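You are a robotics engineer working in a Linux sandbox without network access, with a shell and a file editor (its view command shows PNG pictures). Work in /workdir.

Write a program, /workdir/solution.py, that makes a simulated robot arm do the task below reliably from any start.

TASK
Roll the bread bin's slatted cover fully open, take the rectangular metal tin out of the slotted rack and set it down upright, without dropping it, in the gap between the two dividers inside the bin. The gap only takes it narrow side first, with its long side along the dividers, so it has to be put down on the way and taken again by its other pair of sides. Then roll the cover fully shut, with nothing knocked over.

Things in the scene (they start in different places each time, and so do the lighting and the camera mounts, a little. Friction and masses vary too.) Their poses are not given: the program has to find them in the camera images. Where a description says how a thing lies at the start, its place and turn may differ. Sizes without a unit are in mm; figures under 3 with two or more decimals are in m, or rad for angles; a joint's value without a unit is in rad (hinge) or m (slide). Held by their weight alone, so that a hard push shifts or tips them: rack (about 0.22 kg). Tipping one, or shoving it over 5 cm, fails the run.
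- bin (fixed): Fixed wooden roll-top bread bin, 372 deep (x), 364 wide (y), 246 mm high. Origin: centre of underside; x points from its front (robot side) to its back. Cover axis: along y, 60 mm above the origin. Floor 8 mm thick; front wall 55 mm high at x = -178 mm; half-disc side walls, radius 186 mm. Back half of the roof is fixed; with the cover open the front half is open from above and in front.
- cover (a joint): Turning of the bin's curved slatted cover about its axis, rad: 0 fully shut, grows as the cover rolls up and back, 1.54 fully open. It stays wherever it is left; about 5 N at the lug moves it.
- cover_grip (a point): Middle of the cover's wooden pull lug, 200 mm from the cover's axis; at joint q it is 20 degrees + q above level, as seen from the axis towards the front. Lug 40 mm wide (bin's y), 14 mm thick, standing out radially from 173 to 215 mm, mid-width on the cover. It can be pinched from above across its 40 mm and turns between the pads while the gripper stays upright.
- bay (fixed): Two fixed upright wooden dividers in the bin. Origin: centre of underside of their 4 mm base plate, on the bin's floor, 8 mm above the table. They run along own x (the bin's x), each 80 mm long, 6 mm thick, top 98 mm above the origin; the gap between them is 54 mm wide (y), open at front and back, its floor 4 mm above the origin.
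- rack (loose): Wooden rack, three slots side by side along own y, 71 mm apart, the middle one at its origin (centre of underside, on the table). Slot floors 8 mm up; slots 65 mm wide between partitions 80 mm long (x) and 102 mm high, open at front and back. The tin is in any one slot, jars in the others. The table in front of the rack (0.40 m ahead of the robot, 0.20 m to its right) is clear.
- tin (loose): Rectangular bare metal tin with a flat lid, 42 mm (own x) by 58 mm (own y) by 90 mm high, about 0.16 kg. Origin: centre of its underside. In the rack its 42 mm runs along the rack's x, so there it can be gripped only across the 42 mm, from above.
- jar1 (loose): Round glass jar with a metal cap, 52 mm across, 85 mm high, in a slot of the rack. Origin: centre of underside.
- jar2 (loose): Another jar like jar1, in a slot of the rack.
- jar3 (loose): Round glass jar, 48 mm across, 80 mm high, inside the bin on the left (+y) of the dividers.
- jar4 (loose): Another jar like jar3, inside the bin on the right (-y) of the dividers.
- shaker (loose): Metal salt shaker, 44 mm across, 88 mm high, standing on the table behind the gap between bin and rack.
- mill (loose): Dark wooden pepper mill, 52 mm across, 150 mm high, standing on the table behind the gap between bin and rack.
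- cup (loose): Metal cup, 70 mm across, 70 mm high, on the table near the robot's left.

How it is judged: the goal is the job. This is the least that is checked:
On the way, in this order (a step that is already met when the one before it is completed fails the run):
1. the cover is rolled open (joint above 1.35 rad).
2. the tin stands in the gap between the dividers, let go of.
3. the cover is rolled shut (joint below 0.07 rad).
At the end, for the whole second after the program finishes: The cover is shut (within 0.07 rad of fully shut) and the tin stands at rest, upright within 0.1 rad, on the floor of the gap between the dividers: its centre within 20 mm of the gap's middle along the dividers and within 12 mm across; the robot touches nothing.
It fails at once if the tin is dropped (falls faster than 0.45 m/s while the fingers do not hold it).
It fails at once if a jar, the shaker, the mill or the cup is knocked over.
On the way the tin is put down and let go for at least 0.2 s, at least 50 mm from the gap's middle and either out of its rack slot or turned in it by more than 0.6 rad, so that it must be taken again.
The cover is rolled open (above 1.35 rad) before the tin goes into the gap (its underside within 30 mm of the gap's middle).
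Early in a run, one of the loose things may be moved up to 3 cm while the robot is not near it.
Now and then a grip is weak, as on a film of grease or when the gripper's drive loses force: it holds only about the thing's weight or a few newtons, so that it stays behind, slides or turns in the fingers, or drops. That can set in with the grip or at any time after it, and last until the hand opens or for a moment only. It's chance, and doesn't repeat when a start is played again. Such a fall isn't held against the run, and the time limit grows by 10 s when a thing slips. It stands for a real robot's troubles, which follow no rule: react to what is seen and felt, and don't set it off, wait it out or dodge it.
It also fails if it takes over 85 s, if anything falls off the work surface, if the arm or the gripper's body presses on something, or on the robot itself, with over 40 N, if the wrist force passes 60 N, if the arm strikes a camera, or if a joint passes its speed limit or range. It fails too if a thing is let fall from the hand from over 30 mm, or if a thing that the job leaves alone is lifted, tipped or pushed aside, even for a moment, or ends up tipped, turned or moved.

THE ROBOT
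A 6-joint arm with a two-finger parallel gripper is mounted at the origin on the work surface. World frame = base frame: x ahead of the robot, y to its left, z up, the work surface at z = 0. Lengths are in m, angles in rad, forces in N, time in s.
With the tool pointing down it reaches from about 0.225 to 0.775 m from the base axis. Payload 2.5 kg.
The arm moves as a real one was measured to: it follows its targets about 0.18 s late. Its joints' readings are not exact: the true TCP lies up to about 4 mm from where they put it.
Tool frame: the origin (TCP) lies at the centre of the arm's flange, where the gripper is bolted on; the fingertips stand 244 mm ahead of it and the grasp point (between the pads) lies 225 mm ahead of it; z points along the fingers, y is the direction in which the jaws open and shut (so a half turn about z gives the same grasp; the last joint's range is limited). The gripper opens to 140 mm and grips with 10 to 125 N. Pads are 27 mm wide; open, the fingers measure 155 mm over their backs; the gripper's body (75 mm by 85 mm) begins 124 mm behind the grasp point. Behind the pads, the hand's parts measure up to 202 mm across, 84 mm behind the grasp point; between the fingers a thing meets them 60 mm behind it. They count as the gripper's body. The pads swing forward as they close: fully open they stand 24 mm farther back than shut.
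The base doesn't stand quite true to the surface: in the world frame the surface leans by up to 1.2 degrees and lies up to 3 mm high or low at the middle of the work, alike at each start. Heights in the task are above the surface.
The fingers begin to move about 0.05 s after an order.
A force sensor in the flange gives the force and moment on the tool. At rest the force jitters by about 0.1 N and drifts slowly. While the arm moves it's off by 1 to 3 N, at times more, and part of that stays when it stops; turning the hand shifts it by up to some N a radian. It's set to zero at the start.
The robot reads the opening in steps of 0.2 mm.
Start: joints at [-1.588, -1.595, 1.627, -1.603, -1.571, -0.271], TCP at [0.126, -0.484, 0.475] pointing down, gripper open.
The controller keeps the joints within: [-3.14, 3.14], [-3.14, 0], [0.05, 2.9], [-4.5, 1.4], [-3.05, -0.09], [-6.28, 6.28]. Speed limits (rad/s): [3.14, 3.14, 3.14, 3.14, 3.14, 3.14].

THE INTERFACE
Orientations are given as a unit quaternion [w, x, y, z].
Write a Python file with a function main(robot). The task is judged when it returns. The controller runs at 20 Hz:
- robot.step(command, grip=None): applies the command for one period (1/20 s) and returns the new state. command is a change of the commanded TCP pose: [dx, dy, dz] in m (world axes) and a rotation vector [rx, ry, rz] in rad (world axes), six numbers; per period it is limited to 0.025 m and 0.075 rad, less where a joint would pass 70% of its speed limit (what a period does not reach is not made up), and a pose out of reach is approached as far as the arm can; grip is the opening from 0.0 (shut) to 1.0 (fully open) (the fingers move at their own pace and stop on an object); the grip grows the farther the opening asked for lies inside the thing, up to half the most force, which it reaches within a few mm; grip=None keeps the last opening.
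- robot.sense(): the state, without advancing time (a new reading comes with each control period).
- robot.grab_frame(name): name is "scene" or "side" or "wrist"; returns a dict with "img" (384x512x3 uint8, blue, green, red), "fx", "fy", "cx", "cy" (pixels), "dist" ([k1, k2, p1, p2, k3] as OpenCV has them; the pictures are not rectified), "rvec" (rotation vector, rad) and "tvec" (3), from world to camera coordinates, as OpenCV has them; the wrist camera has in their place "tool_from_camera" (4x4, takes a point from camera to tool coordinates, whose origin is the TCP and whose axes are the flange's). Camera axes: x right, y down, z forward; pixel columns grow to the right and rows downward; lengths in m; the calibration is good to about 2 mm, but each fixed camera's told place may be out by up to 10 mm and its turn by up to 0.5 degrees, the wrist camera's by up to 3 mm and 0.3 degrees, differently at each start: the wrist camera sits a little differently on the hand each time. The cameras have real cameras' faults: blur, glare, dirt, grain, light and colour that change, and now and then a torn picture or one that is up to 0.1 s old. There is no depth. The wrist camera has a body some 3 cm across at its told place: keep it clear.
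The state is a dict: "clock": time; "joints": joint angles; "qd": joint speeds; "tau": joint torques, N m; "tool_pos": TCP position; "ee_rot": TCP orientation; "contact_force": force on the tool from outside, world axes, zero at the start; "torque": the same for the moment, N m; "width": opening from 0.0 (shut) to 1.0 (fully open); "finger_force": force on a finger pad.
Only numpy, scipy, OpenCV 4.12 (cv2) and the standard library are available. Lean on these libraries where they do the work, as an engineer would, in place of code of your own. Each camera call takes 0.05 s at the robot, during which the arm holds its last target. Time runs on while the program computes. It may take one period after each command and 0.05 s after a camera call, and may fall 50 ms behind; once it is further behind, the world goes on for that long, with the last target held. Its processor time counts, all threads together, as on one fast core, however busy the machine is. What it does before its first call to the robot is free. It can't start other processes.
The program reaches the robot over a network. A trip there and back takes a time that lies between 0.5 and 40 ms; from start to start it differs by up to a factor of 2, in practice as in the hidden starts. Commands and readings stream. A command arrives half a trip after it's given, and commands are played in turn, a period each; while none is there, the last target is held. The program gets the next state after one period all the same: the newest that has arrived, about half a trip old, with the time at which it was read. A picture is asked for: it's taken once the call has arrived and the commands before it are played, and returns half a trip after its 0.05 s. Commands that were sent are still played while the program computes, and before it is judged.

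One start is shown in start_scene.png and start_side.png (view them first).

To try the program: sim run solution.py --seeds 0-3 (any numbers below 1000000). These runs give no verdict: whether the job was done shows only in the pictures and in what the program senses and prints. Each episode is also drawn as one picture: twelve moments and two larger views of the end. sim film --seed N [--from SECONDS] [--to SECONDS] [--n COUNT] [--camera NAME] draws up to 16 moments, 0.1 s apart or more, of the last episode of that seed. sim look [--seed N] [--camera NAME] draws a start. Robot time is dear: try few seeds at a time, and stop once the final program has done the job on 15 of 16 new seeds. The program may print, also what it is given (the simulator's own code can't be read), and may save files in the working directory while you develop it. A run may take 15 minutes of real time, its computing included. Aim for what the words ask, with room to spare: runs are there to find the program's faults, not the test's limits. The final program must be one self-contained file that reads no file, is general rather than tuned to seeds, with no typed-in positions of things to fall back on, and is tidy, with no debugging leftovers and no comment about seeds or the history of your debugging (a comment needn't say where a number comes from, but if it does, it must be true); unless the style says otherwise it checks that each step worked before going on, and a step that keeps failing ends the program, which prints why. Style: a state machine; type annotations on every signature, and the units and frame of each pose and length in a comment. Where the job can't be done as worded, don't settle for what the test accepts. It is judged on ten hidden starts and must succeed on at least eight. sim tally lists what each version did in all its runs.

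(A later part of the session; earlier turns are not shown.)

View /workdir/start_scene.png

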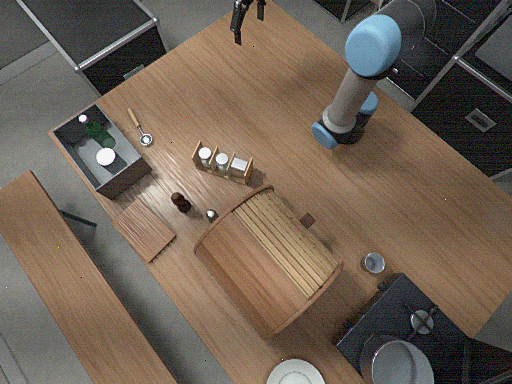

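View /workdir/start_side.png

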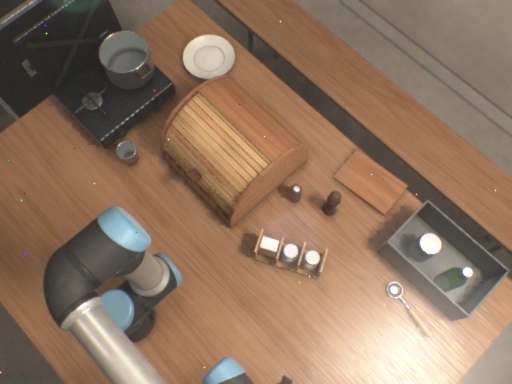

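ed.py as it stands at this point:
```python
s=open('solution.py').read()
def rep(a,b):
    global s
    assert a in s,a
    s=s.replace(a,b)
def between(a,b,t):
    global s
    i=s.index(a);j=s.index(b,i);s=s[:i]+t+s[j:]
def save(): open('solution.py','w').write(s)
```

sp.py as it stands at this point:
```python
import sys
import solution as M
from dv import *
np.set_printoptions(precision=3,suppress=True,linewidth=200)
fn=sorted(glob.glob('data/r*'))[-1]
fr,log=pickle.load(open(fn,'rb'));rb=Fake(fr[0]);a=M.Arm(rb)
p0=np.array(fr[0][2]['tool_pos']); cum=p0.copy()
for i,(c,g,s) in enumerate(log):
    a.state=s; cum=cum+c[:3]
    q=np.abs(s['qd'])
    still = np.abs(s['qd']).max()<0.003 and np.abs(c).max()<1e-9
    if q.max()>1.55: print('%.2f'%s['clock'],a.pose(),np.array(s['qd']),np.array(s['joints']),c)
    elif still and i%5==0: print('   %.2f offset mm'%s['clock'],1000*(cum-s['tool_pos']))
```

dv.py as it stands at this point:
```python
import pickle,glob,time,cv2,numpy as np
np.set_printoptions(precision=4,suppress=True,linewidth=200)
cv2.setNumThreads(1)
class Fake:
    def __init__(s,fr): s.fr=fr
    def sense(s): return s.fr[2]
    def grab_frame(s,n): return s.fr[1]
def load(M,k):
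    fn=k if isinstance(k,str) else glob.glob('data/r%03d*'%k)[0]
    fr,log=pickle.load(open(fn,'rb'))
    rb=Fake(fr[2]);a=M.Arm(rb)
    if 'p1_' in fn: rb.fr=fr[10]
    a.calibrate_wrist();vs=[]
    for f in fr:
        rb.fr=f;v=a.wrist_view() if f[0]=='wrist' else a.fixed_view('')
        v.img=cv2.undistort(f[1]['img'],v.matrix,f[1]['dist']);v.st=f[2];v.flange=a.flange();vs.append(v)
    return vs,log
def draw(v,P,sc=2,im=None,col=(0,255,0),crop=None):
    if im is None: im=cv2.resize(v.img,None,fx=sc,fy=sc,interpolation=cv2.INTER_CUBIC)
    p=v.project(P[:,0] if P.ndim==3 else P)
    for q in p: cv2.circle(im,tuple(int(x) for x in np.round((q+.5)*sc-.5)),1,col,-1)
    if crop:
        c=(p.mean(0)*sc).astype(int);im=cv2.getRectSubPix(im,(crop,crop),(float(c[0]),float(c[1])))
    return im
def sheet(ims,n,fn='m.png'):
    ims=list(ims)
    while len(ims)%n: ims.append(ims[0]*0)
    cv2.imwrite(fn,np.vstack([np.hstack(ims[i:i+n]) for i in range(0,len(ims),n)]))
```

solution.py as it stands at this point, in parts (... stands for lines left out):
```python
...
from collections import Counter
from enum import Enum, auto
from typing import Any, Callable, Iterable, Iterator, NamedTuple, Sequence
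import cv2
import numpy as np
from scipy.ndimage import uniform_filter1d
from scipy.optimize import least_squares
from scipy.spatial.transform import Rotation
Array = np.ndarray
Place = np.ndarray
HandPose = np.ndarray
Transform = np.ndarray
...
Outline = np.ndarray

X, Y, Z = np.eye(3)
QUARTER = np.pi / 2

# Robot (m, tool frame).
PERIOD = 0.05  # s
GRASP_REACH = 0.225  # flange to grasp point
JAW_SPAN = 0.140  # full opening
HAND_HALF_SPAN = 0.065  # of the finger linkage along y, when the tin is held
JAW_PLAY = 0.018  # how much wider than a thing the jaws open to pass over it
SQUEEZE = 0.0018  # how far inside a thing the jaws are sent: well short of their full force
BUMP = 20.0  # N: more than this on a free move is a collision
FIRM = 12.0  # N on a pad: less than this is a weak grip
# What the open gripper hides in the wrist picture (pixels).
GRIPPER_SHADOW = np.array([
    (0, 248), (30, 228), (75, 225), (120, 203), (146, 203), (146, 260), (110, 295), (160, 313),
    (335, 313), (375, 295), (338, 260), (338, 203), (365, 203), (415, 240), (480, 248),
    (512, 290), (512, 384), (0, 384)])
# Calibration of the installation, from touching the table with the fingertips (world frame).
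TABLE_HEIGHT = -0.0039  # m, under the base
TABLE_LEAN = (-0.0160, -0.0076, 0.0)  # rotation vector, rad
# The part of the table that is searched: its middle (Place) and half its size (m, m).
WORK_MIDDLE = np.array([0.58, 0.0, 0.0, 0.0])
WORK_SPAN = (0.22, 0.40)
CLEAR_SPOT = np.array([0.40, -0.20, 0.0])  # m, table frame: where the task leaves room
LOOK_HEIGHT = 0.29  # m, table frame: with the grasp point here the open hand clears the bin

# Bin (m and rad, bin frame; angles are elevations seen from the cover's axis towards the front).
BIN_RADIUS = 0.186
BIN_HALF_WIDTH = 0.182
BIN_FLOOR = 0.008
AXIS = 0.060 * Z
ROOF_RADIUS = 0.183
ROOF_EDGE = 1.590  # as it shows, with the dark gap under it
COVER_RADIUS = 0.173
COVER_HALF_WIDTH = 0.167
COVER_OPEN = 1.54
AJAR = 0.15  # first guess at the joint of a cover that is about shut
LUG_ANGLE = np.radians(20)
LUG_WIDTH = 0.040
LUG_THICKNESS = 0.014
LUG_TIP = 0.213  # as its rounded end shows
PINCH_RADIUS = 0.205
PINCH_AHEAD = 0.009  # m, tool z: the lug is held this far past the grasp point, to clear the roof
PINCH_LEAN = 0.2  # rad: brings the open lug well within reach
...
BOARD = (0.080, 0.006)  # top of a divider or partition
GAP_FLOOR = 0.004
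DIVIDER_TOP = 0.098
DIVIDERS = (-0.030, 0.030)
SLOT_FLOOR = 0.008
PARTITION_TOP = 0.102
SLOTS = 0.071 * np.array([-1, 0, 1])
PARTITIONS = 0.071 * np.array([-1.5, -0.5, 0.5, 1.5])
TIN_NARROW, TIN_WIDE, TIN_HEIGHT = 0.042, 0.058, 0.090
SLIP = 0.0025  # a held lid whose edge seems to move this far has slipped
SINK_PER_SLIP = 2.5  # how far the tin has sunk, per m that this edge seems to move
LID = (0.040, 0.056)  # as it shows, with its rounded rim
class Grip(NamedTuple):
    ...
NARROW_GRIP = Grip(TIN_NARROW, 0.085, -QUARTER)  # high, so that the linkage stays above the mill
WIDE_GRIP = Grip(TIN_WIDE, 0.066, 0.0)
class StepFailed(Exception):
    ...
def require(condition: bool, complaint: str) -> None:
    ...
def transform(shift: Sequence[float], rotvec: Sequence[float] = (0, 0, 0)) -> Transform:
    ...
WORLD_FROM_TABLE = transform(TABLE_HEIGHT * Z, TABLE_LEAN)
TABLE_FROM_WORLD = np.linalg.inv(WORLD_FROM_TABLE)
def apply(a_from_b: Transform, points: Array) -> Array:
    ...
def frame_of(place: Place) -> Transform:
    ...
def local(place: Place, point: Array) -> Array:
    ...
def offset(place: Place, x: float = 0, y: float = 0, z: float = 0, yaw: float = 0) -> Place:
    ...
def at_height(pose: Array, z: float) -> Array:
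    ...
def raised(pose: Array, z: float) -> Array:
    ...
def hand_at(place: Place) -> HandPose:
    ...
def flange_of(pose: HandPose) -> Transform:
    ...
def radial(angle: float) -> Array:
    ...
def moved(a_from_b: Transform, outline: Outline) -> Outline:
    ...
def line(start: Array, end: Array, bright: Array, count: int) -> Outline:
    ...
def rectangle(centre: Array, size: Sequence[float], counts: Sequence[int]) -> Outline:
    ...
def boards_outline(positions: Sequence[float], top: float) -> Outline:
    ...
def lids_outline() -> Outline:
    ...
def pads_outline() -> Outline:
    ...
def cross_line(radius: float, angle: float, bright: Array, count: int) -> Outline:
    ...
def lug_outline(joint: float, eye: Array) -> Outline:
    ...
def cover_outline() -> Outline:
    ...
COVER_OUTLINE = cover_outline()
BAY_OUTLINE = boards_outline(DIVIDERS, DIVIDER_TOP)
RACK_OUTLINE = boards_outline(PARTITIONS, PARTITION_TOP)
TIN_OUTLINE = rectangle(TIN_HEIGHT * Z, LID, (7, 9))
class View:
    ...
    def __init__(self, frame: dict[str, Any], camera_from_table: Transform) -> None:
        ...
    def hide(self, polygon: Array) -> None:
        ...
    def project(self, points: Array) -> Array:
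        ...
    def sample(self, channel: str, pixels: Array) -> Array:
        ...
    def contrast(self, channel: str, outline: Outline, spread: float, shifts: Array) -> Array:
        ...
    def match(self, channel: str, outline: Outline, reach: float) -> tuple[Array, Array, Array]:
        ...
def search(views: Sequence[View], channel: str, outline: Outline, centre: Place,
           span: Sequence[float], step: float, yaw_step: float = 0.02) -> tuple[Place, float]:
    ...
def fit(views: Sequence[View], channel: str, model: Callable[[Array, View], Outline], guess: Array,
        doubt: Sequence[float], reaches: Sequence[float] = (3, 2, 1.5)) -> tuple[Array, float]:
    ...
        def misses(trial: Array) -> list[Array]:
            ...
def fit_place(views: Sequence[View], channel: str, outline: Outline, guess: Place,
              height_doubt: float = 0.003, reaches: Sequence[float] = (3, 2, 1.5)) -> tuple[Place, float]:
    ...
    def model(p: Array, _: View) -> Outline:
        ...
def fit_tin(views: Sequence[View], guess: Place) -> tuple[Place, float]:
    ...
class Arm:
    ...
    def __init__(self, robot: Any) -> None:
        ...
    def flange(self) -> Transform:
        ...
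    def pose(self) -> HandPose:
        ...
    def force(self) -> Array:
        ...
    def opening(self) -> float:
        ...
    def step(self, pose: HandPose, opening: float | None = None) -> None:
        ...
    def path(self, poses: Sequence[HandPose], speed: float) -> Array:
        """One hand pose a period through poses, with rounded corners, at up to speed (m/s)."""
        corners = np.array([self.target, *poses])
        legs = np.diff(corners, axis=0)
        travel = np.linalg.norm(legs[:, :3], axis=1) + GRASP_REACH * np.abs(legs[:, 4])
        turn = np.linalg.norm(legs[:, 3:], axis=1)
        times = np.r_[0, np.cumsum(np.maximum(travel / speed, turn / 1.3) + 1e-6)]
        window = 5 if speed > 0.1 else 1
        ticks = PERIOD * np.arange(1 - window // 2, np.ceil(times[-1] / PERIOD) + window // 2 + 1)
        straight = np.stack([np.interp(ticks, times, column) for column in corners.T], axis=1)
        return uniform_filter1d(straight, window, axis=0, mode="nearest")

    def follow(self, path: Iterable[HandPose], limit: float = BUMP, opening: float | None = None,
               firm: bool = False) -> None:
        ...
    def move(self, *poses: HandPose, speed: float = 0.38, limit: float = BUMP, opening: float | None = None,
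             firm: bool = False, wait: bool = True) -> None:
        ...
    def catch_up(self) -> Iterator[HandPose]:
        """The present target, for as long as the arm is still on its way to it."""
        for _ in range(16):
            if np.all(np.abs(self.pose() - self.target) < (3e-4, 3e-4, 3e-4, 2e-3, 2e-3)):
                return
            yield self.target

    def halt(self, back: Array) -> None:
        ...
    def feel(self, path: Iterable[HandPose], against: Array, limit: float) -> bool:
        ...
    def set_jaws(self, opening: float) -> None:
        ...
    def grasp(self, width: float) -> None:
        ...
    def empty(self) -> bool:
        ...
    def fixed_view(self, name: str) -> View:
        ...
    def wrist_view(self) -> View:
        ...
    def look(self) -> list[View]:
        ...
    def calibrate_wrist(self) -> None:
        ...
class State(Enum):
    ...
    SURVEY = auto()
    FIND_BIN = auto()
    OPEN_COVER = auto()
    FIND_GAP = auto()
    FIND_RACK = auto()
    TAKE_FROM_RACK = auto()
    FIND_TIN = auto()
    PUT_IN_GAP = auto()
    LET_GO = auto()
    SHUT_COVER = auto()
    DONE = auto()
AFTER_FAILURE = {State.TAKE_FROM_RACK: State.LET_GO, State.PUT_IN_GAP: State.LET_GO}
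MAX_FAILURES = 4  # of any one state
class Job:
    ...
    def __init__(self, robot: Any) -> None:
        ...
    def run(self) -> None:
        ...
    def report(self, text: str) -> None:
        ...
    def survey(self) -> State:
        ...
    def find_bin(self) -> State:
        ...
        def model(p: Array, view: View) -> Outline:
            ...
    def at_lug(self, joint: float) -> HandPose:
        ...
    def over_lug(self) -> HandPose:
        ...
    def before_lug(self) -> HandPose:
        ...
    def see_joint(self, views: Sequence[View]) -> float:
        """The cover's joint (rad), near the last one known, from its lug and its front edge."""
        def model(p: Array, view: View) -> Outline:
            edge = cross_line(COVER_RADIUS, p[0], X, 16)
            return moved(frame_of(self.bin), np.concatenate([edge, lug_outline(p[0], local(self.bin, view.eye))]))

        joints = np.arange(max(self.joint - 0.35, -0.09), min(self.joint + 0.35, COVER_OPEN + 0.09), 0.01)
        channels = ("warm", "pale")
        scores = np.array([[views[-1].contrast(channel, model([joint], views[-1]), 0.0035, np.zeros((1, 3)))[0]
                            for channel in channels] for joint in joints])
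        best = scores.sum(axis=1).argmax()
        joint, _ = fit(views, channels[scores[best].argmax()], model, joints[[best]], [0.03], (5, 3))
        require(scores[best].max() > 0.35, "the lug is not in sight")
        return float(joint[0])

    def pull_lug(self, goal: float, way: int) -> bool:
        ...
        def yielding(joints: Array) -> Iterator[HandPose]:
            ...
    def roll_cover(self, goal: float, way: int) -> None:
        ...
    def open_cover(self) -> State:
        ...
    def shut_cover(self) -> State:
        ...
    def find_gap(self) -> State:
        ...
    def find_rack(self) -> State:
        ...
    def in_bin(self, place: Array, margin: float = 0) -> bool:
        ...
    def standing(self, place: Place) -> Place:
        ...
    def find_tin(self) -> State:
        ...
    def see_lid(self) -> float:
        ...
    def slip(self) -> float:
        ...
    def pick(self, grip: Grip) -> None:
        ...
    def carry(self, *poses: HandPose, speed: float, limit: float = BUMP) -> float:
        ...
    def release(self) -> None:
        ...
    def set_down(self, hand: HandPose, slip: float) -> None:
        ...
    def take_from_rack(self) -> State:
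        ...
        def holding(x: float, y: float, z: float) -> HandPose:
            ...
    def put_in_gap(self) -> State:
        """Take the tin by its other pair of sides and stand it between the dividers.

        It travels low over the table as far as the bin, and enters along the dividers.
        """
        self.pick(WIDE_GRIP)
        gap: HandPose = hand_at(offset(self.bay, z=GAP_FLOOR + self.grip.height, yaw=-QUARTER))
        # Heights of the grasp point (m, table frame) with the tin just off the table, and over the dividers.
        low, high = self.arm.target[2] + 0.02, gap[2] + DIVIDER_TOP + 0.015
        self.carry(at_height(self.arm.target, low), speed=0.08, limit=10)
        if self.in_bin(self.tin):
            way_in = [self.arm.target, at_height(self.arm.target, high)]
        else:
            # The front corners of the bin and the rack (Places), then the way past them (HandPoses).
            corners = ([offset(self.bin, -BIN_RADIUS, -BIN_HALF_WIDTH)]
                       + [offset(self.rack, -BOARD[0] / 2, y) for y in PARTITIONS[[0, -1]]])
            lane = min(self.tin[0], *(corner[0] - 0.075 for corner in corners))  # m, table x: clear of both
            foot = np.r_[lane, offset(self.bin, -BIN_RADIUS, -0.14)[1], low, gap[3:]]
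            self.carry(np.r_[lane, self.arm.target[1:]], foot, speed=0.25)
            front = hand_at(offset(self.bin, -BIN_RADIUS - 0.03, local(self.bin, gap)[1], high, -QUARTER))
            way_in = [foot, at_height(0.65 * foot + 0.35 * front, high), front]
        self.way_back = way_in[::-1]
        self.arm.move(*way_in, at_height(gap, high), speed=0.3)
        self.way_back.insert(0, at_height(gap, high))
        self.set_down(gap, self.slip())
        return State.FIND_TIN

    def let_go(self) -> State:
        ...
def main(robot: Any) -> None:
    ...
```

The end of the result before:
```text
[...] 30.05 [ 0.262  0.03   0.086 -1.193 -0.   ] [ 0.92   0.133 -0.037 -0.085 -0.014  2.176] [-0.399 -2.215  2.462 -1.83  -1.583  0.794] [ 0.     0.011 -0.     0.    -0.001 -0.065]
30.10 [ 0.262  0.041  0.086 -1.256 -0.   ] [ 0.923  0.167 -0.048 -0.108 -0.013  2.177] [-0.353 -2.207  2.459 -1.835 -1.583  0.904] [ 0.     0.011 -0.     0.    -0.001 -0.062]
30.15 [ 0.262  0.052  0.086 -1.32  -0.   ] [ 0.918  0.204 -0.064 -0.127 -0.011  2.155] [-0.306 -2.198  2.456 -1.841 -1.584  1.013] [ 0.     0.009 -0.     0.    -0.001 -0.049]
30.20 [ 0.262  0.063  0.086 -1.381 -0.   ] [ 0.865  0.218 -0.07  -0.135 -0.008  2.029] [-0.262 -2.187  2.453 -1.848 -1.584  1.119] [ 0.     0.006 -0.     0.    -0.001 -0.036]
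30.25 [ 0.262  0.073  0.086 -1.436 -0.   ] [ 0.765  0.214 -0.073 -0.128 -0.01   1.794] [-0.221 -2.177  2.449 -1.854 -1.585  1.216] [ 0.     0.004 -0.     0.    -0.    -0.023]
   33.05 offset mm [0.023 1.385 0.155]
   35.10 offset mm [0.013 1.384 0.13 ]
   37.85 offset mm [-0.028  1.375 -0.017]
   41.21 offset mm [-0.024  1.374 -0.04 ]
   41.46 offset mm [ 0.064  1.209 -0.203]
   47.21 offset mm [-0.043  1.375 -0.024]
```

```bash
cd /workdir && cp solution.py solution_v1.py && cat > tidy2.py <<'EOF'
from ed import *
rep('''        turn = np.linalg.norm(legs[:, 3:], axis=1)
        times = np.r_[0, np.cumsum(np.maximum(travel / speed, turn / 1.3) + 1e-6)]
''', '''        turn = np.linalg.norm(legs[:, 3:], axis=1)
        # The last joint must make up for the base's swing (rad), which is quickest near the base.
        nearest = np.linalg.norm(np.linspace(corners[:-1, :2], corners[1:, :2], 9), axis=2).min(axis=0)
        swing = np.linalg.norm(legs[:, :2], axis=1) / nearest
        durations = np.max([travel / speed, turn / TURN_SPEED, (turn + swing) / JOINT_SPEED], axis=0)
        times = np.r_[0, np.cumsum(durations + 1e-6)]
''')
rep('''GRASP_REACH = 0.225  # flange to grasp point
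''', '''TURN_SPEED = 1.3  # rad/s, of the hand
JOINT_SPEED = 1.8  # rad/s: well under the speed at which the controller cuts commands short
NEAREST_LANE = 0.24  # m, table x: the hand passes the base no closer than this
GRASP_REACH = 0.225  # flange to grasp point
''')
rep('''        for _ in range(16):
            if np.all(np.abs(self.pose() - self.target) < (3e-4, 3e-4, 3e-4, 2e-3, 2e-3)):
                return
''', '''        for count in range(24):
            if np.all(np.abs(self.pose() - self.target) < (3e-4, 3e-4, 3e-4, 2e-3, 2e-3)):
                return
            if count == 14:  # at rest by now, so a command was cut short: send what is missing
                self.sent = WORLD_FROM_TABLE @ self.flange()
''')
rep('''            lane = min(self.tin[0], *(corner[0] - 0.075 for corner in corners))  # m, table x: clear of both
''', '''            clear = min(corner[0] for corner in corners) - 0.075  # m, table x
            lane = max(min(self.tin[0], clear), NEAREST_LANE)
''')
save()
EOF
python3 tidy2.py && cat solution.py rec.py > dev.py && cat >> dev.py <<'EOF'
_step=_Rec.step
def _clip(s,c,g=None):
    if len(s.log) in (300,301) or 285<len(s.log)<288: c=np.array(c)*0.6; print('clipped',len(s.log),c)
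    return _step(s,c,g)
_Rec.step=_clip
EOF
sim run dev.py --seeds 109 && python3 sp.py | awk 'NR%4==1' && cat > sp2.py <<'EOF'
import solution as M
from dv import *
np.set_printoptions(precision=4,suppress=True,linewidth=200)
fr,log=pickle.load(open(sorted(glob.glob('data/r*'))[-1],'rb'))
n=0
for i,(c,g,s) in enumerate(log):
    z=np.abs(c).max()<1e-9
    if not z and n>=13: print('after',n,'still periods at %.2f'%s['clock'],c)
    n=n+1 if z else 0
EOF
python3 sp2.py
```

```text
seed 109: ran (47.12 s, 0.44 s of it while the program computed)
  peaks (forces smoothed over 0.04 s; joint_speed as a share of its limit): {'wrist_N': 16.64, 'joint_speed': 0.59}
  printed:
      0.0 s  SURVEY
      0.0 s  FIND_BIN
      5.3 s  OPEN_COVER
     12.5 s  FIND_GAP
     14.4 s  FIND_RACK
    clipped 286 [ 0.0009 -0.0114  0.0002 -0.      0.0001  0.0052]
    clipped 287 [ 0.0009 -0.0114  0.0002 -0.      0.0001  0.0052]
    clipped 300 [ 0. -0.  0. -0.  0.  0.]
    clipped 301 [0. 0. 0. 0. 0. 0.]
     17.3 s  TAKE_FROM_RACK
     24.4 s  FIND_TIN
     26.9 s  PUT_IN_GAP
     35.9 s  FIND_TIN
     37.3 s  SHUT_COVER
     45.8 s  done: the tin stands in the gap and the cover is shut
    data/r024_428678.pkl
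seed 109 drawn, picture: /workdir/pics/film_37_109.png
1 run
30.40 [ 0.262 -0.108  0.086 -0.413 -0.   ] [ 0.5   -0.271  0.112  0.162 -0.008  1.561] [-0.876 -2.151  2.434 -1.87  -1.575 -0.463] [ 0.     0.009 -0.     0.    -0.001 -0.054]
30.60 [ 0.262 -0.07   0.086 -0.628 -0.   ] [ 0.596 -0.184  0.071  0.112 -0.011  1.657] [-0.767 -2.197  2.452 -1.842 -1.577 -0.139] [ 0.     0.009 -0.     0.    -0.001 -0.054]
30.80 [ 0.262 -0.032  0.086 -0.843 -0.   ] [ 0.684 -0.074  0.032  0.049 -0.008  1.745] [-0.639 -2.223  2.462 -1.826 -1.579  0.204] [ 0.     0.009 -0.     0.    -0.001 -0.054]
31.00 [ 0.262  0.006  0.086 -1.058 -0.   ] [ 0.752  0.037 -0.009 -0.025 -0.012  1.811] [-0.495 -2.226  2.465 -1.823 -1.581  0.563] [ 0.     0.009 -0.     0.    -0.001 -0.054]
31.20 [ 0.262  0.044  0.086 -1.273 -0.   ] [ 0.784  0.152 -0.047 -0.095 -0.011  1.846] [-0.341 -2.207  2.459 -1.835 -1.583  0.932] [ 0.     0.009 -0.     0.    -0.001 -0.054]
after 14 still periods at 16.79 [ 0.0012 -0.0152  0.0003 -0.0001  0.0001  0.0069]
```

```bash
cd /workdir && cat > tidy3.py <<'EOF'
from ed import *
rep("NEAREST_LANE = 0.24  # m, table x: the hand passes the base no closer than this\n", "")
rep("LOOK_HEIGHT = 0.29 ", "NEAREST_LANE = 0.24  # m, table x: the tin is carried past the base no closer than this\nLOOK_HEIGHT = 0.29 ")
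save()
EOF
python3 tidy3.py && python3 -m py_compile solution.py && md5sum solution.py && sim run solution.py --seeds 200-207 > v200.txt; grep -v "s  [A-Z_]*$\|printed:" v200.txt
```

```text
be382f3820e22212e83fc39b065f944b  solution.py
seed 200: ran (52.56 s, 0.47 s of it while the program computed)
  peaks (forces smoothed over 0.04 s; joint_speed as a share of its limit): {'wrist_N': 15.66, 'joint_speed': 0.58}
     19.1 s  TAKE_FROM_RACK failed: the grip has gone weak
     21.9 s  FIND_RACK failed: the tin is in none of the slots
     22.2 s  FIND_RACK failed: the tin is in none of the slots
     22.6 s  FIND_RACK failed: the tin is in none of the slots
     51.3 s  done: the tin stands in the gap and the cover is shut
seed 201: ran (44.59 s, 0.37 s of it while the program computed)
  peaks (forces smoothed over 0.04 s; joint_speed as a share of its limit): {'wrist_N': 14.34, 'joint_speed': 0.54}
     43.3 s  done: the tin stands in the gap and the cover is shut
seed 202: ran (49.56 s, 0.42 s of it while the program computed)
  peaks (forces smoothed over 0.04 s; joint_speed as a share of its limit): {'wrist_N': 15.33, 'joint_speed': 0.56}
     18.5 s  TAKE_FROM_RACK failed: the grip has gone weak
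     48.3 s  done: the tin stands in the gap and the cover is shut
seed 203: ran (45.57 s, 0.33 s of it while the program computed)
  peaks (forces smoothed over 0.04 s; joint_speed as a share of its limit): {'wrist_N': 15.43, 'joint_speed': 0.56}
     44.3 s  done: the tin stands in the gap and the cover is shut
seed 204: ran (44.68 s, 0.39 s of it while the program computed)
  peaks (forces smoothed over 0.04 s; joint_speed as a share of its limit): {'wrist_N': 15.35, 'joint_speed': 0.55}
     43.4 s  done: the tin stands in the gap and the cover is shut
seed 205: ran (48.32 s, 0.78 s of it while the program computed)
  peaks (forces smoothed over 0.04 s; joint_speed as a share of its limit): {'wrist_N': 24.62, 'joint_speed': 0.57}
     26.9 s  FIND_TIN failed: no upright tin is in sight
     47.0 s  done: the tin stands in the gap and the cover is shut
seed 206: ran (45.58 s, 0.49 s of it while the program computed)
  peaks (forces smoothed over 0.04 s; joint_speed as a share of its limit): {'wrist_N': 16.84, 'joint_speed': 0.54}
     44.3 s  done: the tin stands in the gap and the cover is shut
seed 207: ran (46.34 s, 0.41 s of it while the program computed)
  peaks (forces smoothed over 0.04 s; joint_speed as a share of its limit): {'wrist_N': 20.98, 'joint_speed': 0.5}
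     45.0 s  done: the tin stands in the gap and the cover is shut
seed 200 drawn, picture: /workdir/pics/film_45_200.png
seed 201 drawn, picture: /workdir/pics/film_45_201.png
seed 202 drawn, picture: /workdir/pics/film_45_202.png
seed 203 drawn, picture: /workdir/pics/film_45_203.png
seed 204 drawn, picture: /workdir/pics/film_45_204.png
seed 205 drawn, picture: /workdir/pics/film_45_205.png
seed 206 drawn, picture: /workdir/pics/film_45_206.png
seed 207 drawn, picture: /workdir/pics/film_45_207.png
8 run
```

```bash
cd /workdir && sed -n 1,22p v200.txt; grep -A16 "seed 205: ran" v200.txt; sim film --seed 200 --from 18 --to 23.2 --n 16 --camera wrist; sim film --seed 205 --from 22 --to 28.5 --n 12 --camera wrist
```

```text
seed 200: ran (52.56 s, 0.47 s of it while the program computed)
  peaks (forces smoothed over 0.04 s; joint_speed as a share of its limit): {'wrist_N': 15.66, 'joint_speed': 0.58}
  printed:
      0.0 s  SURVEY
      0.0 s  FIND_BIN
      5.2 s  OPEN_COVER
     12.9 s  FIND_GAP
     14.9 s  FIND_RACK
     16.9 s  TAKE_FROM_RACK
     19.1 s  TAKE_FROM_RACK failed: the grip has gone weak
     19.1 s  LET_GO
     20.2 s  FIND_TIN
     20.9 s  FIND_RACK
     21.9 s  FIND_RACK failed: the tin is in none of the slots
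     21.9 s  FIND_RACK
     22.2 s  FIND_RACK failed: the tin is in none of the slots
     22.2 s  FIND_RACK
     22.6 s  FIND_RACK failed: the tin is in none of the slots
     22.6 s  FIND_RACK
     22.9 s  TAKE_FROM_RACK
     29.8 s  FIND_TIN
     32.1 s  PUT_IN_GAP
seed 205: ran (48.32 s, 0.78 s of it while the program computed)
  peaks (forces smoothed over 0.04 s; joint_speed as a share of its limit): {'wrist_N': 24.62, 'joint_speed': 0.57}
  printed:
      0.0 s  SURVEY
      0.0 s  FIND_BIN
      5.1 s  OPEN_COVER
     13.6 s  FIND_GAP
     15.6 s  FIND_RACK
     17.9 s  TAKE_FROM_RACK
     24.5 s  FIND_TIN
     26.9 s  FIND_TIN failed: no upright tin is in sight
     26.9 s  FIND_TIN
     27.8 s  PUT_IN_GAP
     36.6 s  FIND_TIN
     38.0 s  SHUT_COVER
     47.0 s  done: the tin stands in the gap and the cover is shut
seed 206: ran (45.58 s, 0.49 s of it while the program computed)
picture: /workdir/pics/part_1_200.png
picture: /workdir/pics/part_2_205.png
```

View /workdir/pics/part_1_200.png

View /workdir/pics/part_2_205.png

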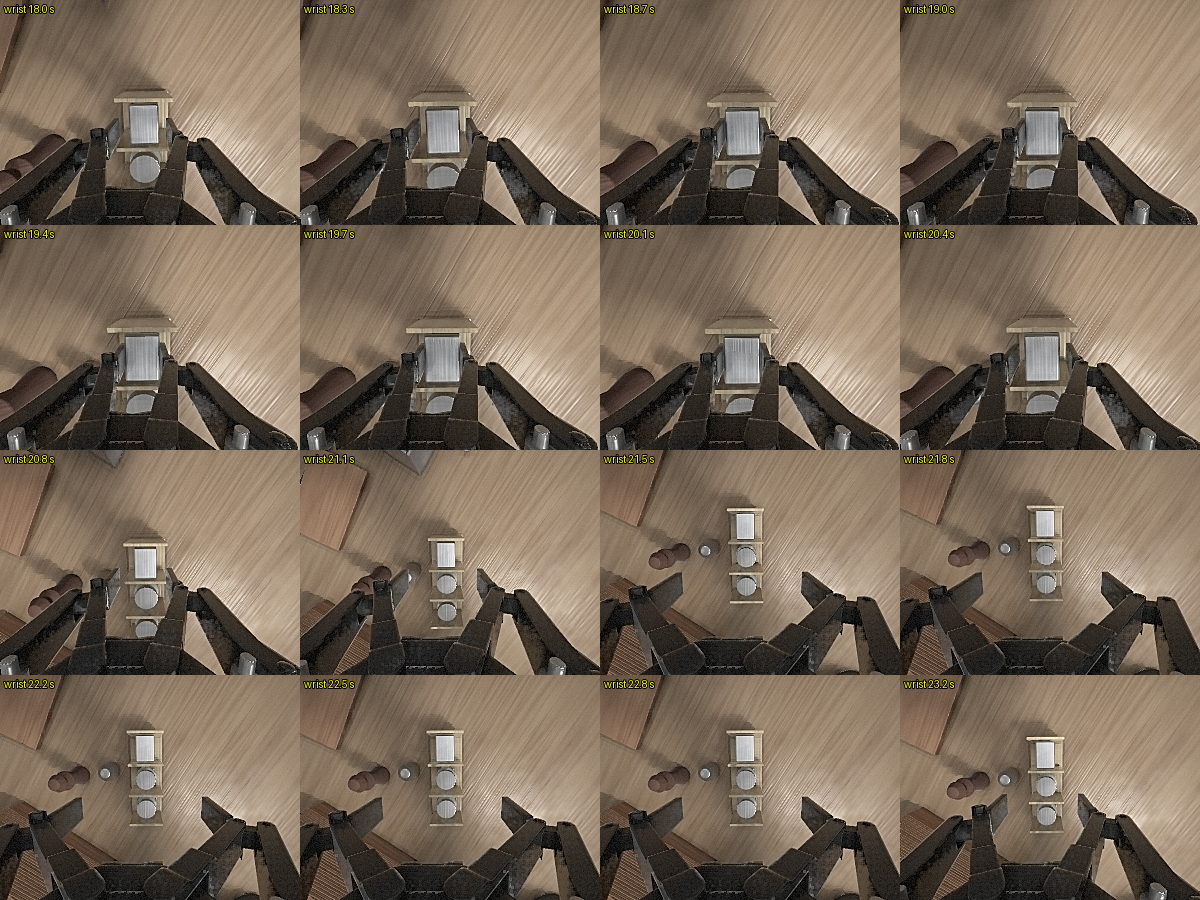

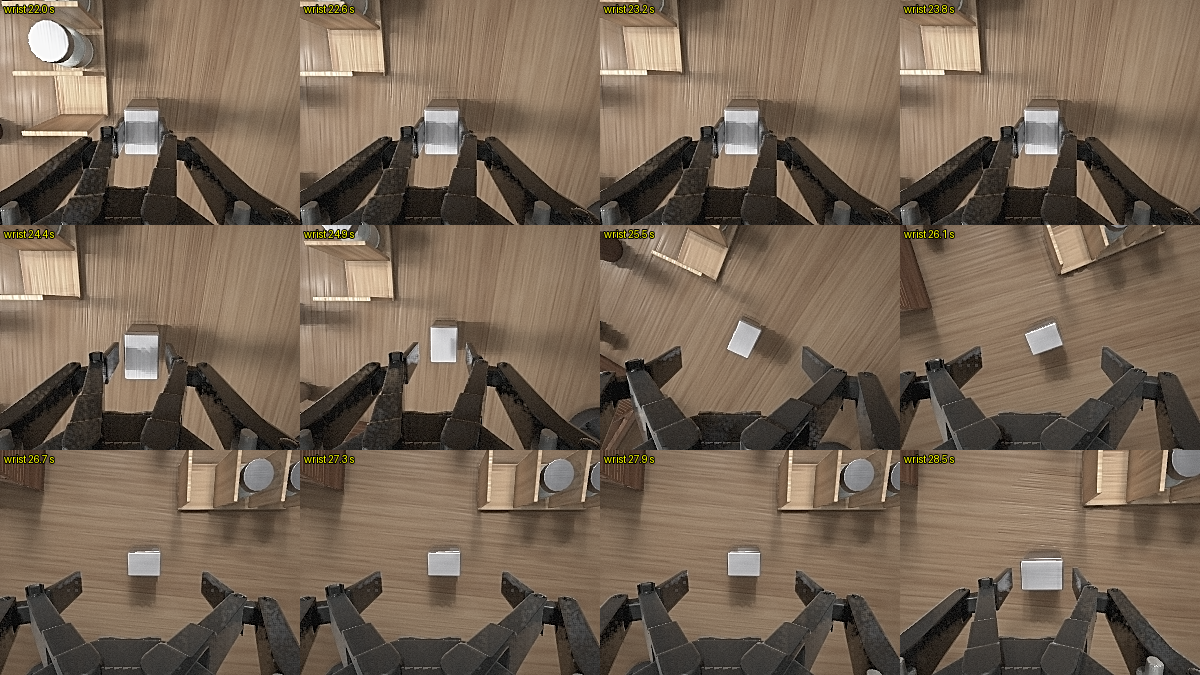

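```bash
cd /workdir && cat solution.py rec.py > dev.py && cat >> dev.py <<'EOF'
_ft=fit_tin; _se=search; _store=[]
def fit_tin(v,g):
    r=_ft(v,g); print('  fit_tin',g,r); _store.append((v,g)); return r
def search(v,c,o,*a,**k):
    r=_se(v,c,o,*a,**k)
    if o is TIN_OUTLINE: print('  search',r)
    return r
_fr=Job.find_rack; _fn=Job.find_tin
def _rack(s):
    for i in range(3):
        try: r=_fr(s)
        except StepFailed as e: print(e); r=State.FIND_RACK
    return r
def _tin(s):
    for i in range(3):
        try: _fn(s)
        except StepFailed as e: print(e)
    return State.DONE
Job.find_rack=_rack; Job.find_tin=_tin
EOF
sim run dev.py --seeds 200,205; cat dv.py show.py; ls data
```

```text
seed 200: ran (30.25 s, 0.57 s of it while the program computed)
  peaks (forces smoothed over 0.04 s; joint_speed as a share of its limit): {'wrist_N': 14.96, 'joint_speed': 0.43}
  printed:
      0.0 s  SURVEY
      0.0 s  FIND_BIN
      5.2 s  OPEN_COVER
     12.9 s  FIND_GAP
     14.9 s  FIND_RACK
      search (array([ 0.5746, -0.2775,  0.008 ,  0.6228]), 0.7256063222885132)
      search (array([ 0.5361, -0.2178,  0.008 ,  0.4228]), 0.37138792872428894)
      search (array([ 0.4998, -0.1615,  0.008 ,  0.4228]), 0.36651962995529175)
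      fit_tin [ 0.5746 -0.2775  0.008   0.6228] (array([ 0.575 , -0.2773,  0.008 ,  0.5963]), 1.0)
      search (array([ 0.5743, -0.2776,  0.008 ,  0.5696]), 0.7073969841003418)
      search (array([ 0.536 , -0.2178,  0.008 ,  0.4196]), 0.3422483205795288)
      search (array([ 0.4956, -0.1547,  0.008 ,  0.7196]), 0.3513821065425873)
      fit_tin [ 0.5743 -0.2776  0.008   0.5696] (array([ 0.5748, -0.2775,  0.008 ,  0.6002]), 1.0)
      search (array([ 0.5745, -0.2774,  0.008 ,  0.6199]), 0.7026644349098206)
      search (array([ 0.5362, -0.2176,  0.008 ,  0.4199]), 0.3472403883934021)
      search (array([ 0.4958, -0.1545,  0.008 ,  0.7199]), 0.366270512342453)
      fit_tin [ 0.5745 -0.2774  0.008   0.6199] (array([ 0.5748, -0.2773,  0.008 ,  0.6053]), 0.9375)
     18.1 s  TAKE_FROM_RACK
     24.9 s  FIND_TIN
      search (array([ 0.3706, -0.2187,  0.    ,  0.6199]), 0.7647736072540283)
      fit_tin [ 0.3706 -0.2187  0.      0.6199] (array([ 0.3707, -0.2189,  0.    ,  0.5982]), 1.0)
      search (array([ 0.3707, -0.2189,  0.    ,  0.5982]), 0.7374467253684998)
      fit_tin [ 0.3707 -0.2189  0.      0.5982] (array([ 0.3709, -0.2188,  0.    ,  0.6052]), 0.9375)
      search (array([ 0.3709, -0.2188,  0.    ,  0.6052]), 0.724565863609314)
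      fit_tin [ 0.3709 -0.2188  0.      0.6052] (array([ 0.3708, -0.2188,  0.    ,  0.5983]), 0.96875)
     28.9 s  done: the tin stands in the gap and the cover is shut
    data/r026_404716.pkl
seed 205: ran (30.12 s, 0.39 s of it while the program computed)
  peaks (forces smoothed over 0.04 s; joint_speed as a share of its limit): {'wrist_N': 16.19, 'joint_speed': 0.43}
  printed:
      0.0 s  SURVEY
      0.0 s  FIND_BIN
      5.1 s  OPEN_COVER
     13.3 s  FIND_GAP
     15.3 s  FIND_RACK
      search (array([ 0.5302, -0.436 ,  0.008 ,  0.1111]), 0.45938587188720703)
      search (array([ 0.5221, -0.3634,  0.008 , -0.0389]), 0.624050498008728)
      search (array([ 0.5142, -0.2928,  0.008 ,  0.1111]), 0.9968065023422241)
      fit_tin [ 0.5142 -0.2928  0.008   0.1111] (array([ 0.514 , -0.2937,  0.008 ,  0.0979]), 1.0)
      search (array([ 0.5301, -0.4361,  0.008 ,  0.1101]), 0.4345390498638153)
      search (array([ 0.5223, -0.3656,  0.008 , -0.0399]), 0.6207530498504639)
      search (array([ 0.5143, -0.293 ,  0.008 ,  0.1101]), 0.9973945617675781)
      fit_tin [ 0.5143 -0.293   0.008   0.1101] (array([ 0.5139, -0.2939,  0.008 ,  0.0986]), 1.0)
      search (array([ 0.5296, -0.4322,  0.008 ,  0.0098]), 0.46051454544067383)
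      search (array([ 0.5223, -0.3656,  0.008 , -0.0402]), 0.6366133093833923)
      search (array([ 0.5143, -0.293 ,  0.008 ,  0.1098]), 0.9966373443603516)
      fit_tin [ 0.5143 -0.293   0.008   0.1098] (array([ 0.514 , -0.294 ,  0.008 ,  0.1041]), 1.0)
     18.6 s  TAKE_FROM_RACK
     25.0 s  FIND_TIN
      search (array([ 0.3655, -0.2037,  0.    ,  0.1098]), 0.9889816045761108)
      fit_tin [ 0.3655 -0.2037  0.      0.1098] (array([ 0.3641, -0.2034,  0.    ,  0.0972]), 0.96875)
      search (array([ 0.3661, -0.2032,  0.    ,  0.0972]), 0.980137825012207)
      fit_tin [ 0.3661 -0.2032  0.      0.0972] (array([ 0.364 , -0.2034,  0.    ,  0.0998]), 1.0)
      search (array([ 0.366 , -0.2032,  0.    ,  0.0998]), 0.9829411506652832)
      fit_tin [ 0.366  -0.2032  0.      0.0998] (array([ 0.3643, -0.2033,  0.    ,  0.089 ]), 0.96875)
     28.8 s  done: the tin stands in the gap and the cover is shut
    data/r025_427003.pkl
seed 200 drawn, picture: /workdir/pics/film_47_200.png
seed 205 drawn, picture: /workdir/pics/film_47_205.png
2 run
import pickle,glob,time,cv2,numpy as np
np.set_printoptions(precision=4,suppress=True,linewidth=200)
cv2.setNumThreads(1)
class Fake:
    def __init__(s,fr): s.fr=fr
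    def sense(s): return s.fr[2]
    def grab_frame(s,n): return s.fr[1]
def load(M,k):
    fn=k if isinstance(k,str) else glob.glob('data/r%03d*'%k)[0]
    fr,log=pickle.load(open(fn,'rb'))
    rb=Fake(fr[2]);a=M.Arm(rb)
    if 'p1_' in fn: rb.fr=fr[10]
    a.calibrate_wrist();vs=[]
    for f in fr:
        rb.fr=f;v=a.wrist_view() if f[0]=='wrist' else a.fixed_view('')
        v.img=cv2.undistort(f[1]['img'],v.matrix,f[1]['dist']);v.st=f[2];v.flange=a.flange();vs.append(v)
    return vs,log
def draw(v,P,sc=2,im=None,col=(0,255,0),crop=None):
    if im is None: im=cv2.resize(v.img,None,fx=sc,fy=sc,interpolation=cv2.INTER_CUBIC)
    p=v.project(P[:,0] if P.ndim==3 else P)
    for q in p: cv2.circle(im,tuple(int(x) for x in np.round((q+.5)*sc-.5)),1,col,-1)
    if crop:
        c=(p.mean(0)*sc).astype(int);im=cv2.getRectSubPix(im,(crop,crop),(float(c[0]),float(c[1])))
    return im
def sheet(ims,n,fn='m.png'):
    ims=list(ims)
    while len(ims)%n: ims.append(ims[0]*0)
    cv2.imwrite(fn,np.vstack([np.hstack(ims[i:i+n]) for i in range(0,len(ims),n)]))
import pickle,cv2,numpy as np,sys,glob
fn=sorted(glob.glob('data/r*'))[-1] if len(sys.argv)<2 or sys.argv[1]=='-' else glob.glob('data/r%03d*'%int(sys.argv[1]))[0]
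fr,log=pickle.load(open(fn,'rb'))
idx=[int(i) for i in sys.argv[2:]] or range(len(fr))
ims=[cv2.putText(fr[i][1]['img'].copy(),'%d t=%.1f'%(i,fr[i][2]['clock']),(5,20),0,.6,(0,255,0),2) for i in idx]
n=3 if len(ims)<=9 else 4
while len(ims)%n: ims.append(ims[0]*0)
cv2.imwrite('m.png',np.vstack([np.hstack(ims[i:i+n]) for i in range(0,len(ims),n)]))
p0.pkl
p1_363392.pkl
p1_383501.pkl
p1_446143.pkl
r004_420811.pkl
r005_383501.pkl
r006_383501.pkl
r007_383501.pkl
r008_383501.pkl
r009_420291.pkl
r010_420291.pkl
r011_363392.pkl
r012_446143.pkl
r013_396286.pkl
r014_402980.pkl
r015_447289.pkl
r016_368607.pkl
r017_434529.pkl
r018_422522.pkl
r019_419850.pkl
r020_402771.pkl
r021_370444.pkl
r022_383501.pkl
r023_428678.pkl
r024_428678.pkl
r025_427003.pkl
r026_404716.pkl
```

```bash
cd /workdir && cat > tn.py <<'EOF'
import solution as M
from dv import *
ims=[]
for k,P,t0 in ((26,(0.5748,-0.2773,.008,.6),17),(26,(0.3708,-0.2188,0,.6),26.5),(25,(0.364,-0.2034,0,.098),26.5),(25,(0.514,-0.294,.008,.1),17)):
    vs,log=load(M,k)
    v=[v for v in vs if v.st['clock']>t0][0]
    o=M.moved(M.frame_of(np.array(P)),M.TIN_OUTLINE)
    ims.append(draw(v,o,sc=4,crop=380))
    img=v.img; ch=np.nan_to_num(v.channels['metal']); c=v.project(o[:,0]).mean(0).astype(int); m=ch[c[1],c[0]]
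    v.img=cv2.cvtColor(np.clip((ch-m+3)*60,0,255).astype(np.uint8),cv2.COLOR_GRAY2BGR); ims.append(draw(v,o[:1]*0+o[:1],sc=4)); 
    cc=v.project(o[:,0]).mean(0)*4; ims[-1]=cv2.getRectSubPix(ims[-1],(380,380),(float(cc[0]),float(cc[1])))
sheet(ims,4)
EOF
python3 tn.py
```

View /workdir/m.png

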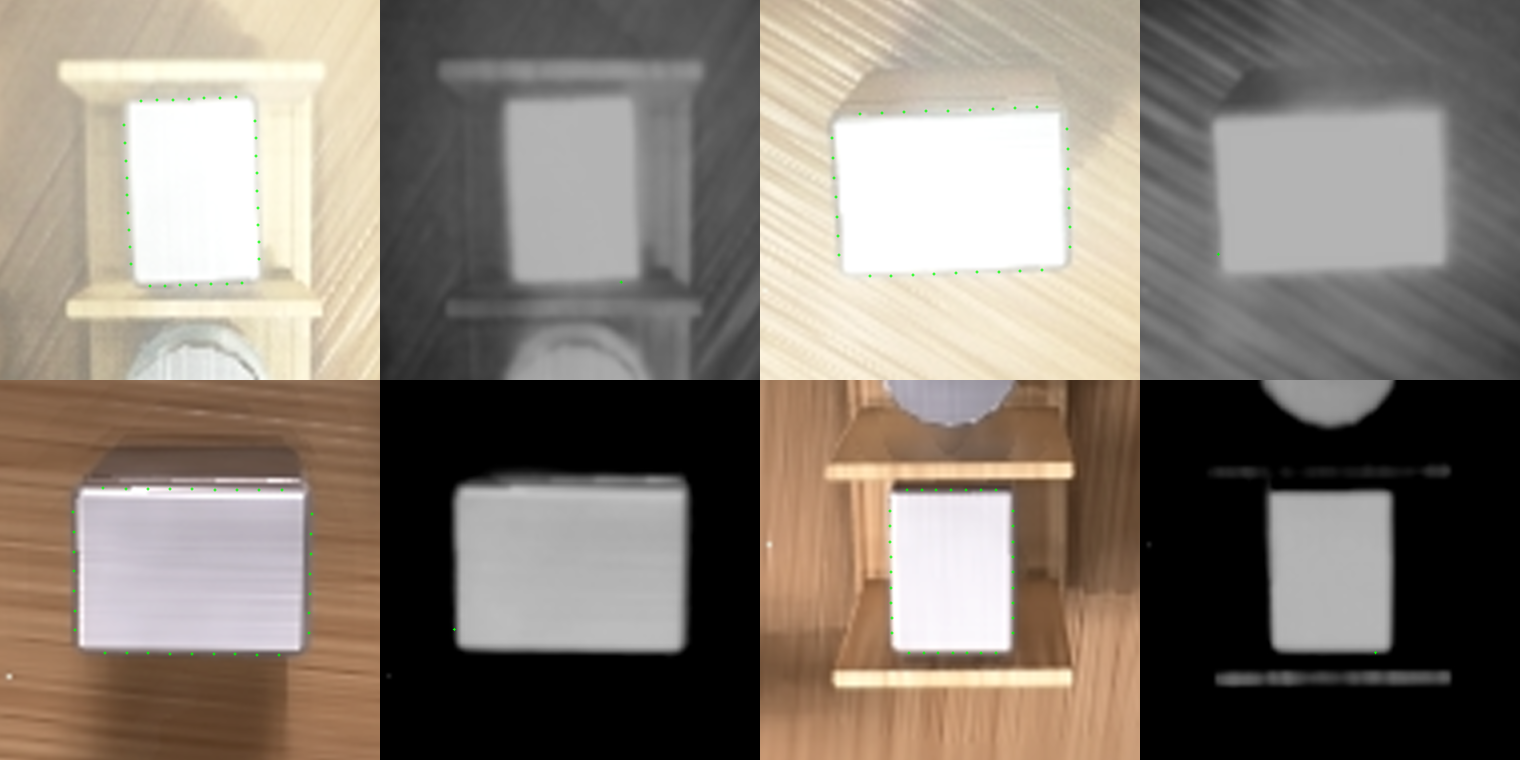

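```bash
cd /workdir && cat > census.py <<'EOF'
import sys,importlib
M=importlib.import_module(sys.argv[1] if len(sys.argv)>1 else 'solution')
from dv import *
np.set_printoptions(precision=2)
_s,_f=M.search,M.fit
out=[]
def search(*a,**k):
    r=_s(*a,**k); out.append('s%.2f'%r[1]); return r
def fit(*a,**k):
    r=_f(*a,**k); out.append('f%.2f'%r[1]); return r
M.search,M.fit=search,fit
M.Arm.move=lambda *a,**k:None
class R:
    def __init__(s,fr): s.fr=fr; s.i=0; s.cur=fr[0]
    def sense(s): return s.cur[2]
    def grab_frame(s,n): s.cur=s.fr[s.i]; s.i+=1; assert s.cur[0]==n; return s.cur[1]
for k in list(range(9,24))+[25,26]:
    fr,log=pickle.load(open(glob.glob('data/r%03d*'%k)[0],'rb'))
    r=R(fr); j=M.Job(r); out.clear()
    try:
        j.survey(); out.append('|'); j.find_bin(); out.append('|'); j.joint=1.54
        j.see_joint(j.arm.look()); out.append('|'); j.find_gap(); out.append('|'); j.find_rack()
        i=r.i; r.i-=2; v=j.arm.look(); out.append('| jars')
        for y in M.SLOTS:
            if abs(M.local(j.rack,j.tin)[1]-y)>.03:
                p,sc=_s(v,'metal',M.TIN_OUTLINE,M.offset(j.rack,0,y,M.SLOT_FLOOR),(0.036,0.004,0.15),0.002,0.05); M.fit_tin(v,p)
        nxt=[n for n in range(i,len(fr)) if fr[n][2]['width']>.95 and fr[n][2]['tool_pos'][0]<.45 and fr[n][2]['tool_pos'][2]<.43]
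        if nxt:
            r.i=nxt[0]; v=j.arm.look(); g=M.at_height(j.arm.pose()[:4],0); out.append('| table')
            p,sc=search(v[1:],'metal',M.TIN_OUTLINE,g,(0.02,0.02,0.2),0.002,0.05); M.fit_tin(v,p); out.append('none')
            p,sc=search(v[1:],'metal',M.TIN_OUTLINE,M.offset(g,0.03,0.12),(0.05,0.05,1.57),0.002,0.1); M.fit_tin(v,p)
    except Exception as e: out.append(repr(e))
    print(k,' '.join(out))
EOF
python3 census.py
```

```text
9 s0.81 f1.00 s0.70 s0.95 | s0.53 f0.77 f0.09 StepFailed('the lug is not in sight')
10 s0.81 f1.00 s0.70 s0.95 | s0.89 f0.98 f0.64 f0.76 | f0.32 | s0.99 f0.97 | s0.95 s0.93 f0.96 s0.99 s0.66 s0.45 f1.00 | jars f0.50 f0.41 | table s0.99 f1.00 none s0.41 f0.25
11 s0.96 f1.00 s0.77 s0.95 | s0.81 f0.79 f0.36 f0.85 | f0.25 | s0.89 f0.93 | s0.88 s0.91 f0.95 s0.63 s0.99 s0.60 f1.00 | jars f0.50 f0.41 | table s0.99 f1.00 none s0.36 f0.28
12 s0.95 f1.00 s0.87 s0.94 | s0.97 f1.00 f0.57 f1.00 | f0.55 | s0.97 f1.00 | s0.99 s0.89 f0.90 s0.49 s0.67 s1.00 f1.00 | jars f0.47 f0.56 | table s0.99 f0.94 none s0.35 f0.47
13 s0.81 f1.00 s0.89 s0.96 | s0.87 f1.00 f0.45 f0.75 | f0.36 | s0.91 f0.95 | s0.95 s0.90 f0.89 s0.51 s0.96 s0.54 f1.00 | jars f0.38 f0.62 | table s0.94 f1.00 none s0.22 f0.16
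14 s0.98 f1.00 s0.93 s0.95 | s0.93 f0.98 f0.27 f0.86 | f0.61 | s0.83 f0.95 | s0.99 s0.96 f0.99 s0.44 s0.58 s0.99 f1.00 | jars f0.34 f0.47 | table s0.99 f1.00 none s0.41 f0.50
15 s0.78 f1.00 s0.70 s0.94 | s0.92 f0.96 f0.45 f0.96 | f0.68 | s0.88 f0.97 | s0.99 s0.84 f0.94 s1.00 s0.44 s0.52 f1.00 | jars f0.44 f0.53 | table s0.99 f0.97 none s0.18 f0.19
16 s0.78 f1.00 s0.81 s0.95 | s0.93 f1.00 f0.43 f0.93 | f0.59 | s0.95 f1.00 | s0.91 s0.92 f0.97 s0.99 s0.62 s0.49 f1.00 | jars f0.50 f0.56 | table s1.00 f0.97 none s0.26 f0.28
17 s0.96 f1.00 s0.66 s0.94 | s0.92 f0.98 f0.75 f0.90 | f0.48 | s0.96 f1.00 | s0.95 s0.96 f0.94 s0.43 s0.99 s0.62 f1.00 | jars f0.34 f0.62 | table s1.00 f0.97 none s0.32 f0.47
18 s0.78 f1.00 s0.75 s0.89 | s0.88 f1.00 f0.55 f0.64 | f0.43 | s0.95 f0.93 | s0.98 s0.97 f0.99 s0.52 s0.55 s0.99 f1.00 | jars f0.41 f0.47 | table s0.99 f1.00 none s0.26 f0.28
19 s0.84 f1.00 s0.76 s0.71 | s0.90 f0.96 f0.55 f0.62 | f0.57 | s0.86 f0.93 | s0.94 s0.93 f0.96 s0.41 s0.98 s0.45 f1.00 | jars f0.56 f0.62 | table s0.98 f1.00 none s0.18 f0.03
20 s0.74 f1.00 s0.77 s0.99 | s0.89 f0.87 f0.48 f0.76 | f0.57 | s0.91 f0.93 | s0.96 s0.94 f0.96 s0.46 s0.96 s0.56 f1.00 | jars f0.31 f0.56 | table s0.98 f0.91 none s0.21 f0.00
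21 s0.79 f1.00 s0.73 s0.84 | s0.89 f1.00 f0.57 f0.94 | f0.50 | s0.98 f0.95 | s0.97 s0.93 f0.93 s0.52 s0.64 s1.00 f1.00 | jars f0.41 f0.62 | table s1.00 f1.00 none s0.35 f0.50
22 s0.93 f1.00 s0.94 s0.84 | s0.95 f0.98 f0.66 f0.88 | f0.18 StepFailed('the lug is not in sight')
23 s0.89 f1.00 s0.84 s0.93 | s0.87 f1.00 f0.48 f0.99 | f0.70 | s0.96 f0.97 | s0.95 s0.91 f1.00 s0.98 s0.66 s0.74 f1.00 | jars f0.41 f0.59 | table s0.97 f1.00 none s0.24 f0.22
25 s0.78 f1.00 s0.81 s0.91 | s0.88 f0.69 f0.36 f0.55 | f0.25 | s0.87 f0.90 | s0.99 s0.98 f1.00 s0.46 s0.62 s1.00 f1.00 | jars f0.25 f0.41 | table s0.99 f0.91 none s0.23 f0.06
26 s0.87 f1.00 s0.91 s0.83 | s0.94 f0.98 f0.82 f0.75 | f0.30 | s0.86 f0.95 | s0.77 s0.82 f0.90 s0.73 s0.37 s0.37 f1.00 | jars f0.38 f0.53 | table s0.76 f1.00 none s0.17 f0.03
```

```bash
cd /workdir && sed -e 's/^        require(scores\[best\].max() > 0.35/        print("   lug", scores[best].round(2), joint.round(3), end="")\n&/' solution.py > sol_c.py && python3 census.py sol_c | sed 's/ s0.*//' && cat > lidc.py <<'EOF'
import solution as M
from dv import *
_s=M.search; out=[]
def search(*a,**k):
    r=_s(*a,**k); out.append(r[1]); return r
M.search=search
for k in (22,23,24,25,26):
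    fr,log=pickle.load(open(glob.glob('data/r%03d*'%k)[0],'rb'))
    rb=Fake(fr[2]); j=M.Job(rb); j.arm.calibrate_wrist(); o=[]
    for f in fr:
        w=f[2]['width']*.14
        if w<.07:
            j.grip=M.NARROW_GRIP if w<.05 else M.WIDE_GRIP; rb.fr=f; d=j.see_lid(); o.append('%.1f(%.2f)'%(d*1000,out[-1]))
    print(k,' '.join(o))
EOF
python3 lidc.py
```

```text
   lug [0. 0.] [-0.12]9
   lug [0.8  0.93] [0.27]   lug [0.69 0.25] [1.55]10
   lug [0.86 0.67] [0.06]   lug [0.51 0.09] [1.59]11
   lug [0.81 0.9 ] [0.12]   lug [0.69 0.33] [1.53]12
   lug [0.76 0.61] [0.02]   lug [0.54 0.05] [1.61]13
   lug [0.86 0.8 ] [0.07]   lug [ 0.74 -0.03] [1.52]14
   lug [0.54 0.84] [0.17]   lug [ 0.8  -0.08] [1.53]15
   lug [0.64 0.88] [0.19]   lug [0.79 0.3 ] [1.53]16
   lug [0.89 0.97] [0.14]   lug [0.75 0.  ] [1.53]17
   lug [0.65 0.08] [0.09]   lug [0.75 0.01] [1.55]18
   lug [0.45 0.74] [-0.04]   lug [0.86 0.03] [1.53]19
   lug [0.65 0.67] [0.09]   lug [0.78 0.32] [1.54]20
   lug [0.76 0.72] [0.06]   lug [0.51 0.15] [1.53]21
   lug [0.92 0.78] [0.13]   lug [0.18 0.08] [1.26]22
   lug [0.86 0.64] [0.1]   lug [ 0.87 -0.21] [1.53]23
   lug [0.88 0.1 ] [0.02]   lug [0.45 0.54] [1.49]25
   lug [0.85 0.65] [0.02]   lug [0.75 0.18] [1.54]26
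22 -0.3(1.00) -0.4(1.00) -0.4(1.00) -0.7(1.00) -0.5(1.00) 0.8(1.00) 0.8(1.00) 0.8(1.00) 0.8(1.00) 1.0(0.99) 1.0(0.99) 1.0(0.99) 1.1(0.99) 1.0(0.99) 0.2(0.65)
23 -0.4(1.00) -0.4(1.00) -0.4(1.00) -0.5(1.00) 0.3(0.99) 1.1(0.93) 1.1(0.94) 1.1(0.93) 1.1(0.93) 0.6(1.00) 0.5(0.50)
24 -0.4(1.00) -0.4(1.00) -0.4(1.00) -0.5(1.00) 0.3(0.99) 1.1(0.93) 1.1(0.94) 1.1(0.94) 1.7(0.92) 3.1(0.99) 2.7(0.56)
25 -0.4(1.00) -0.4(1.00) -0.4(1.00) -0.4(1.00) -0.4(1.00)
26 0.2(0.99) 0.2(0.99) 0.2(0.99) -0.2(0.99) 0.1(0.99)
```

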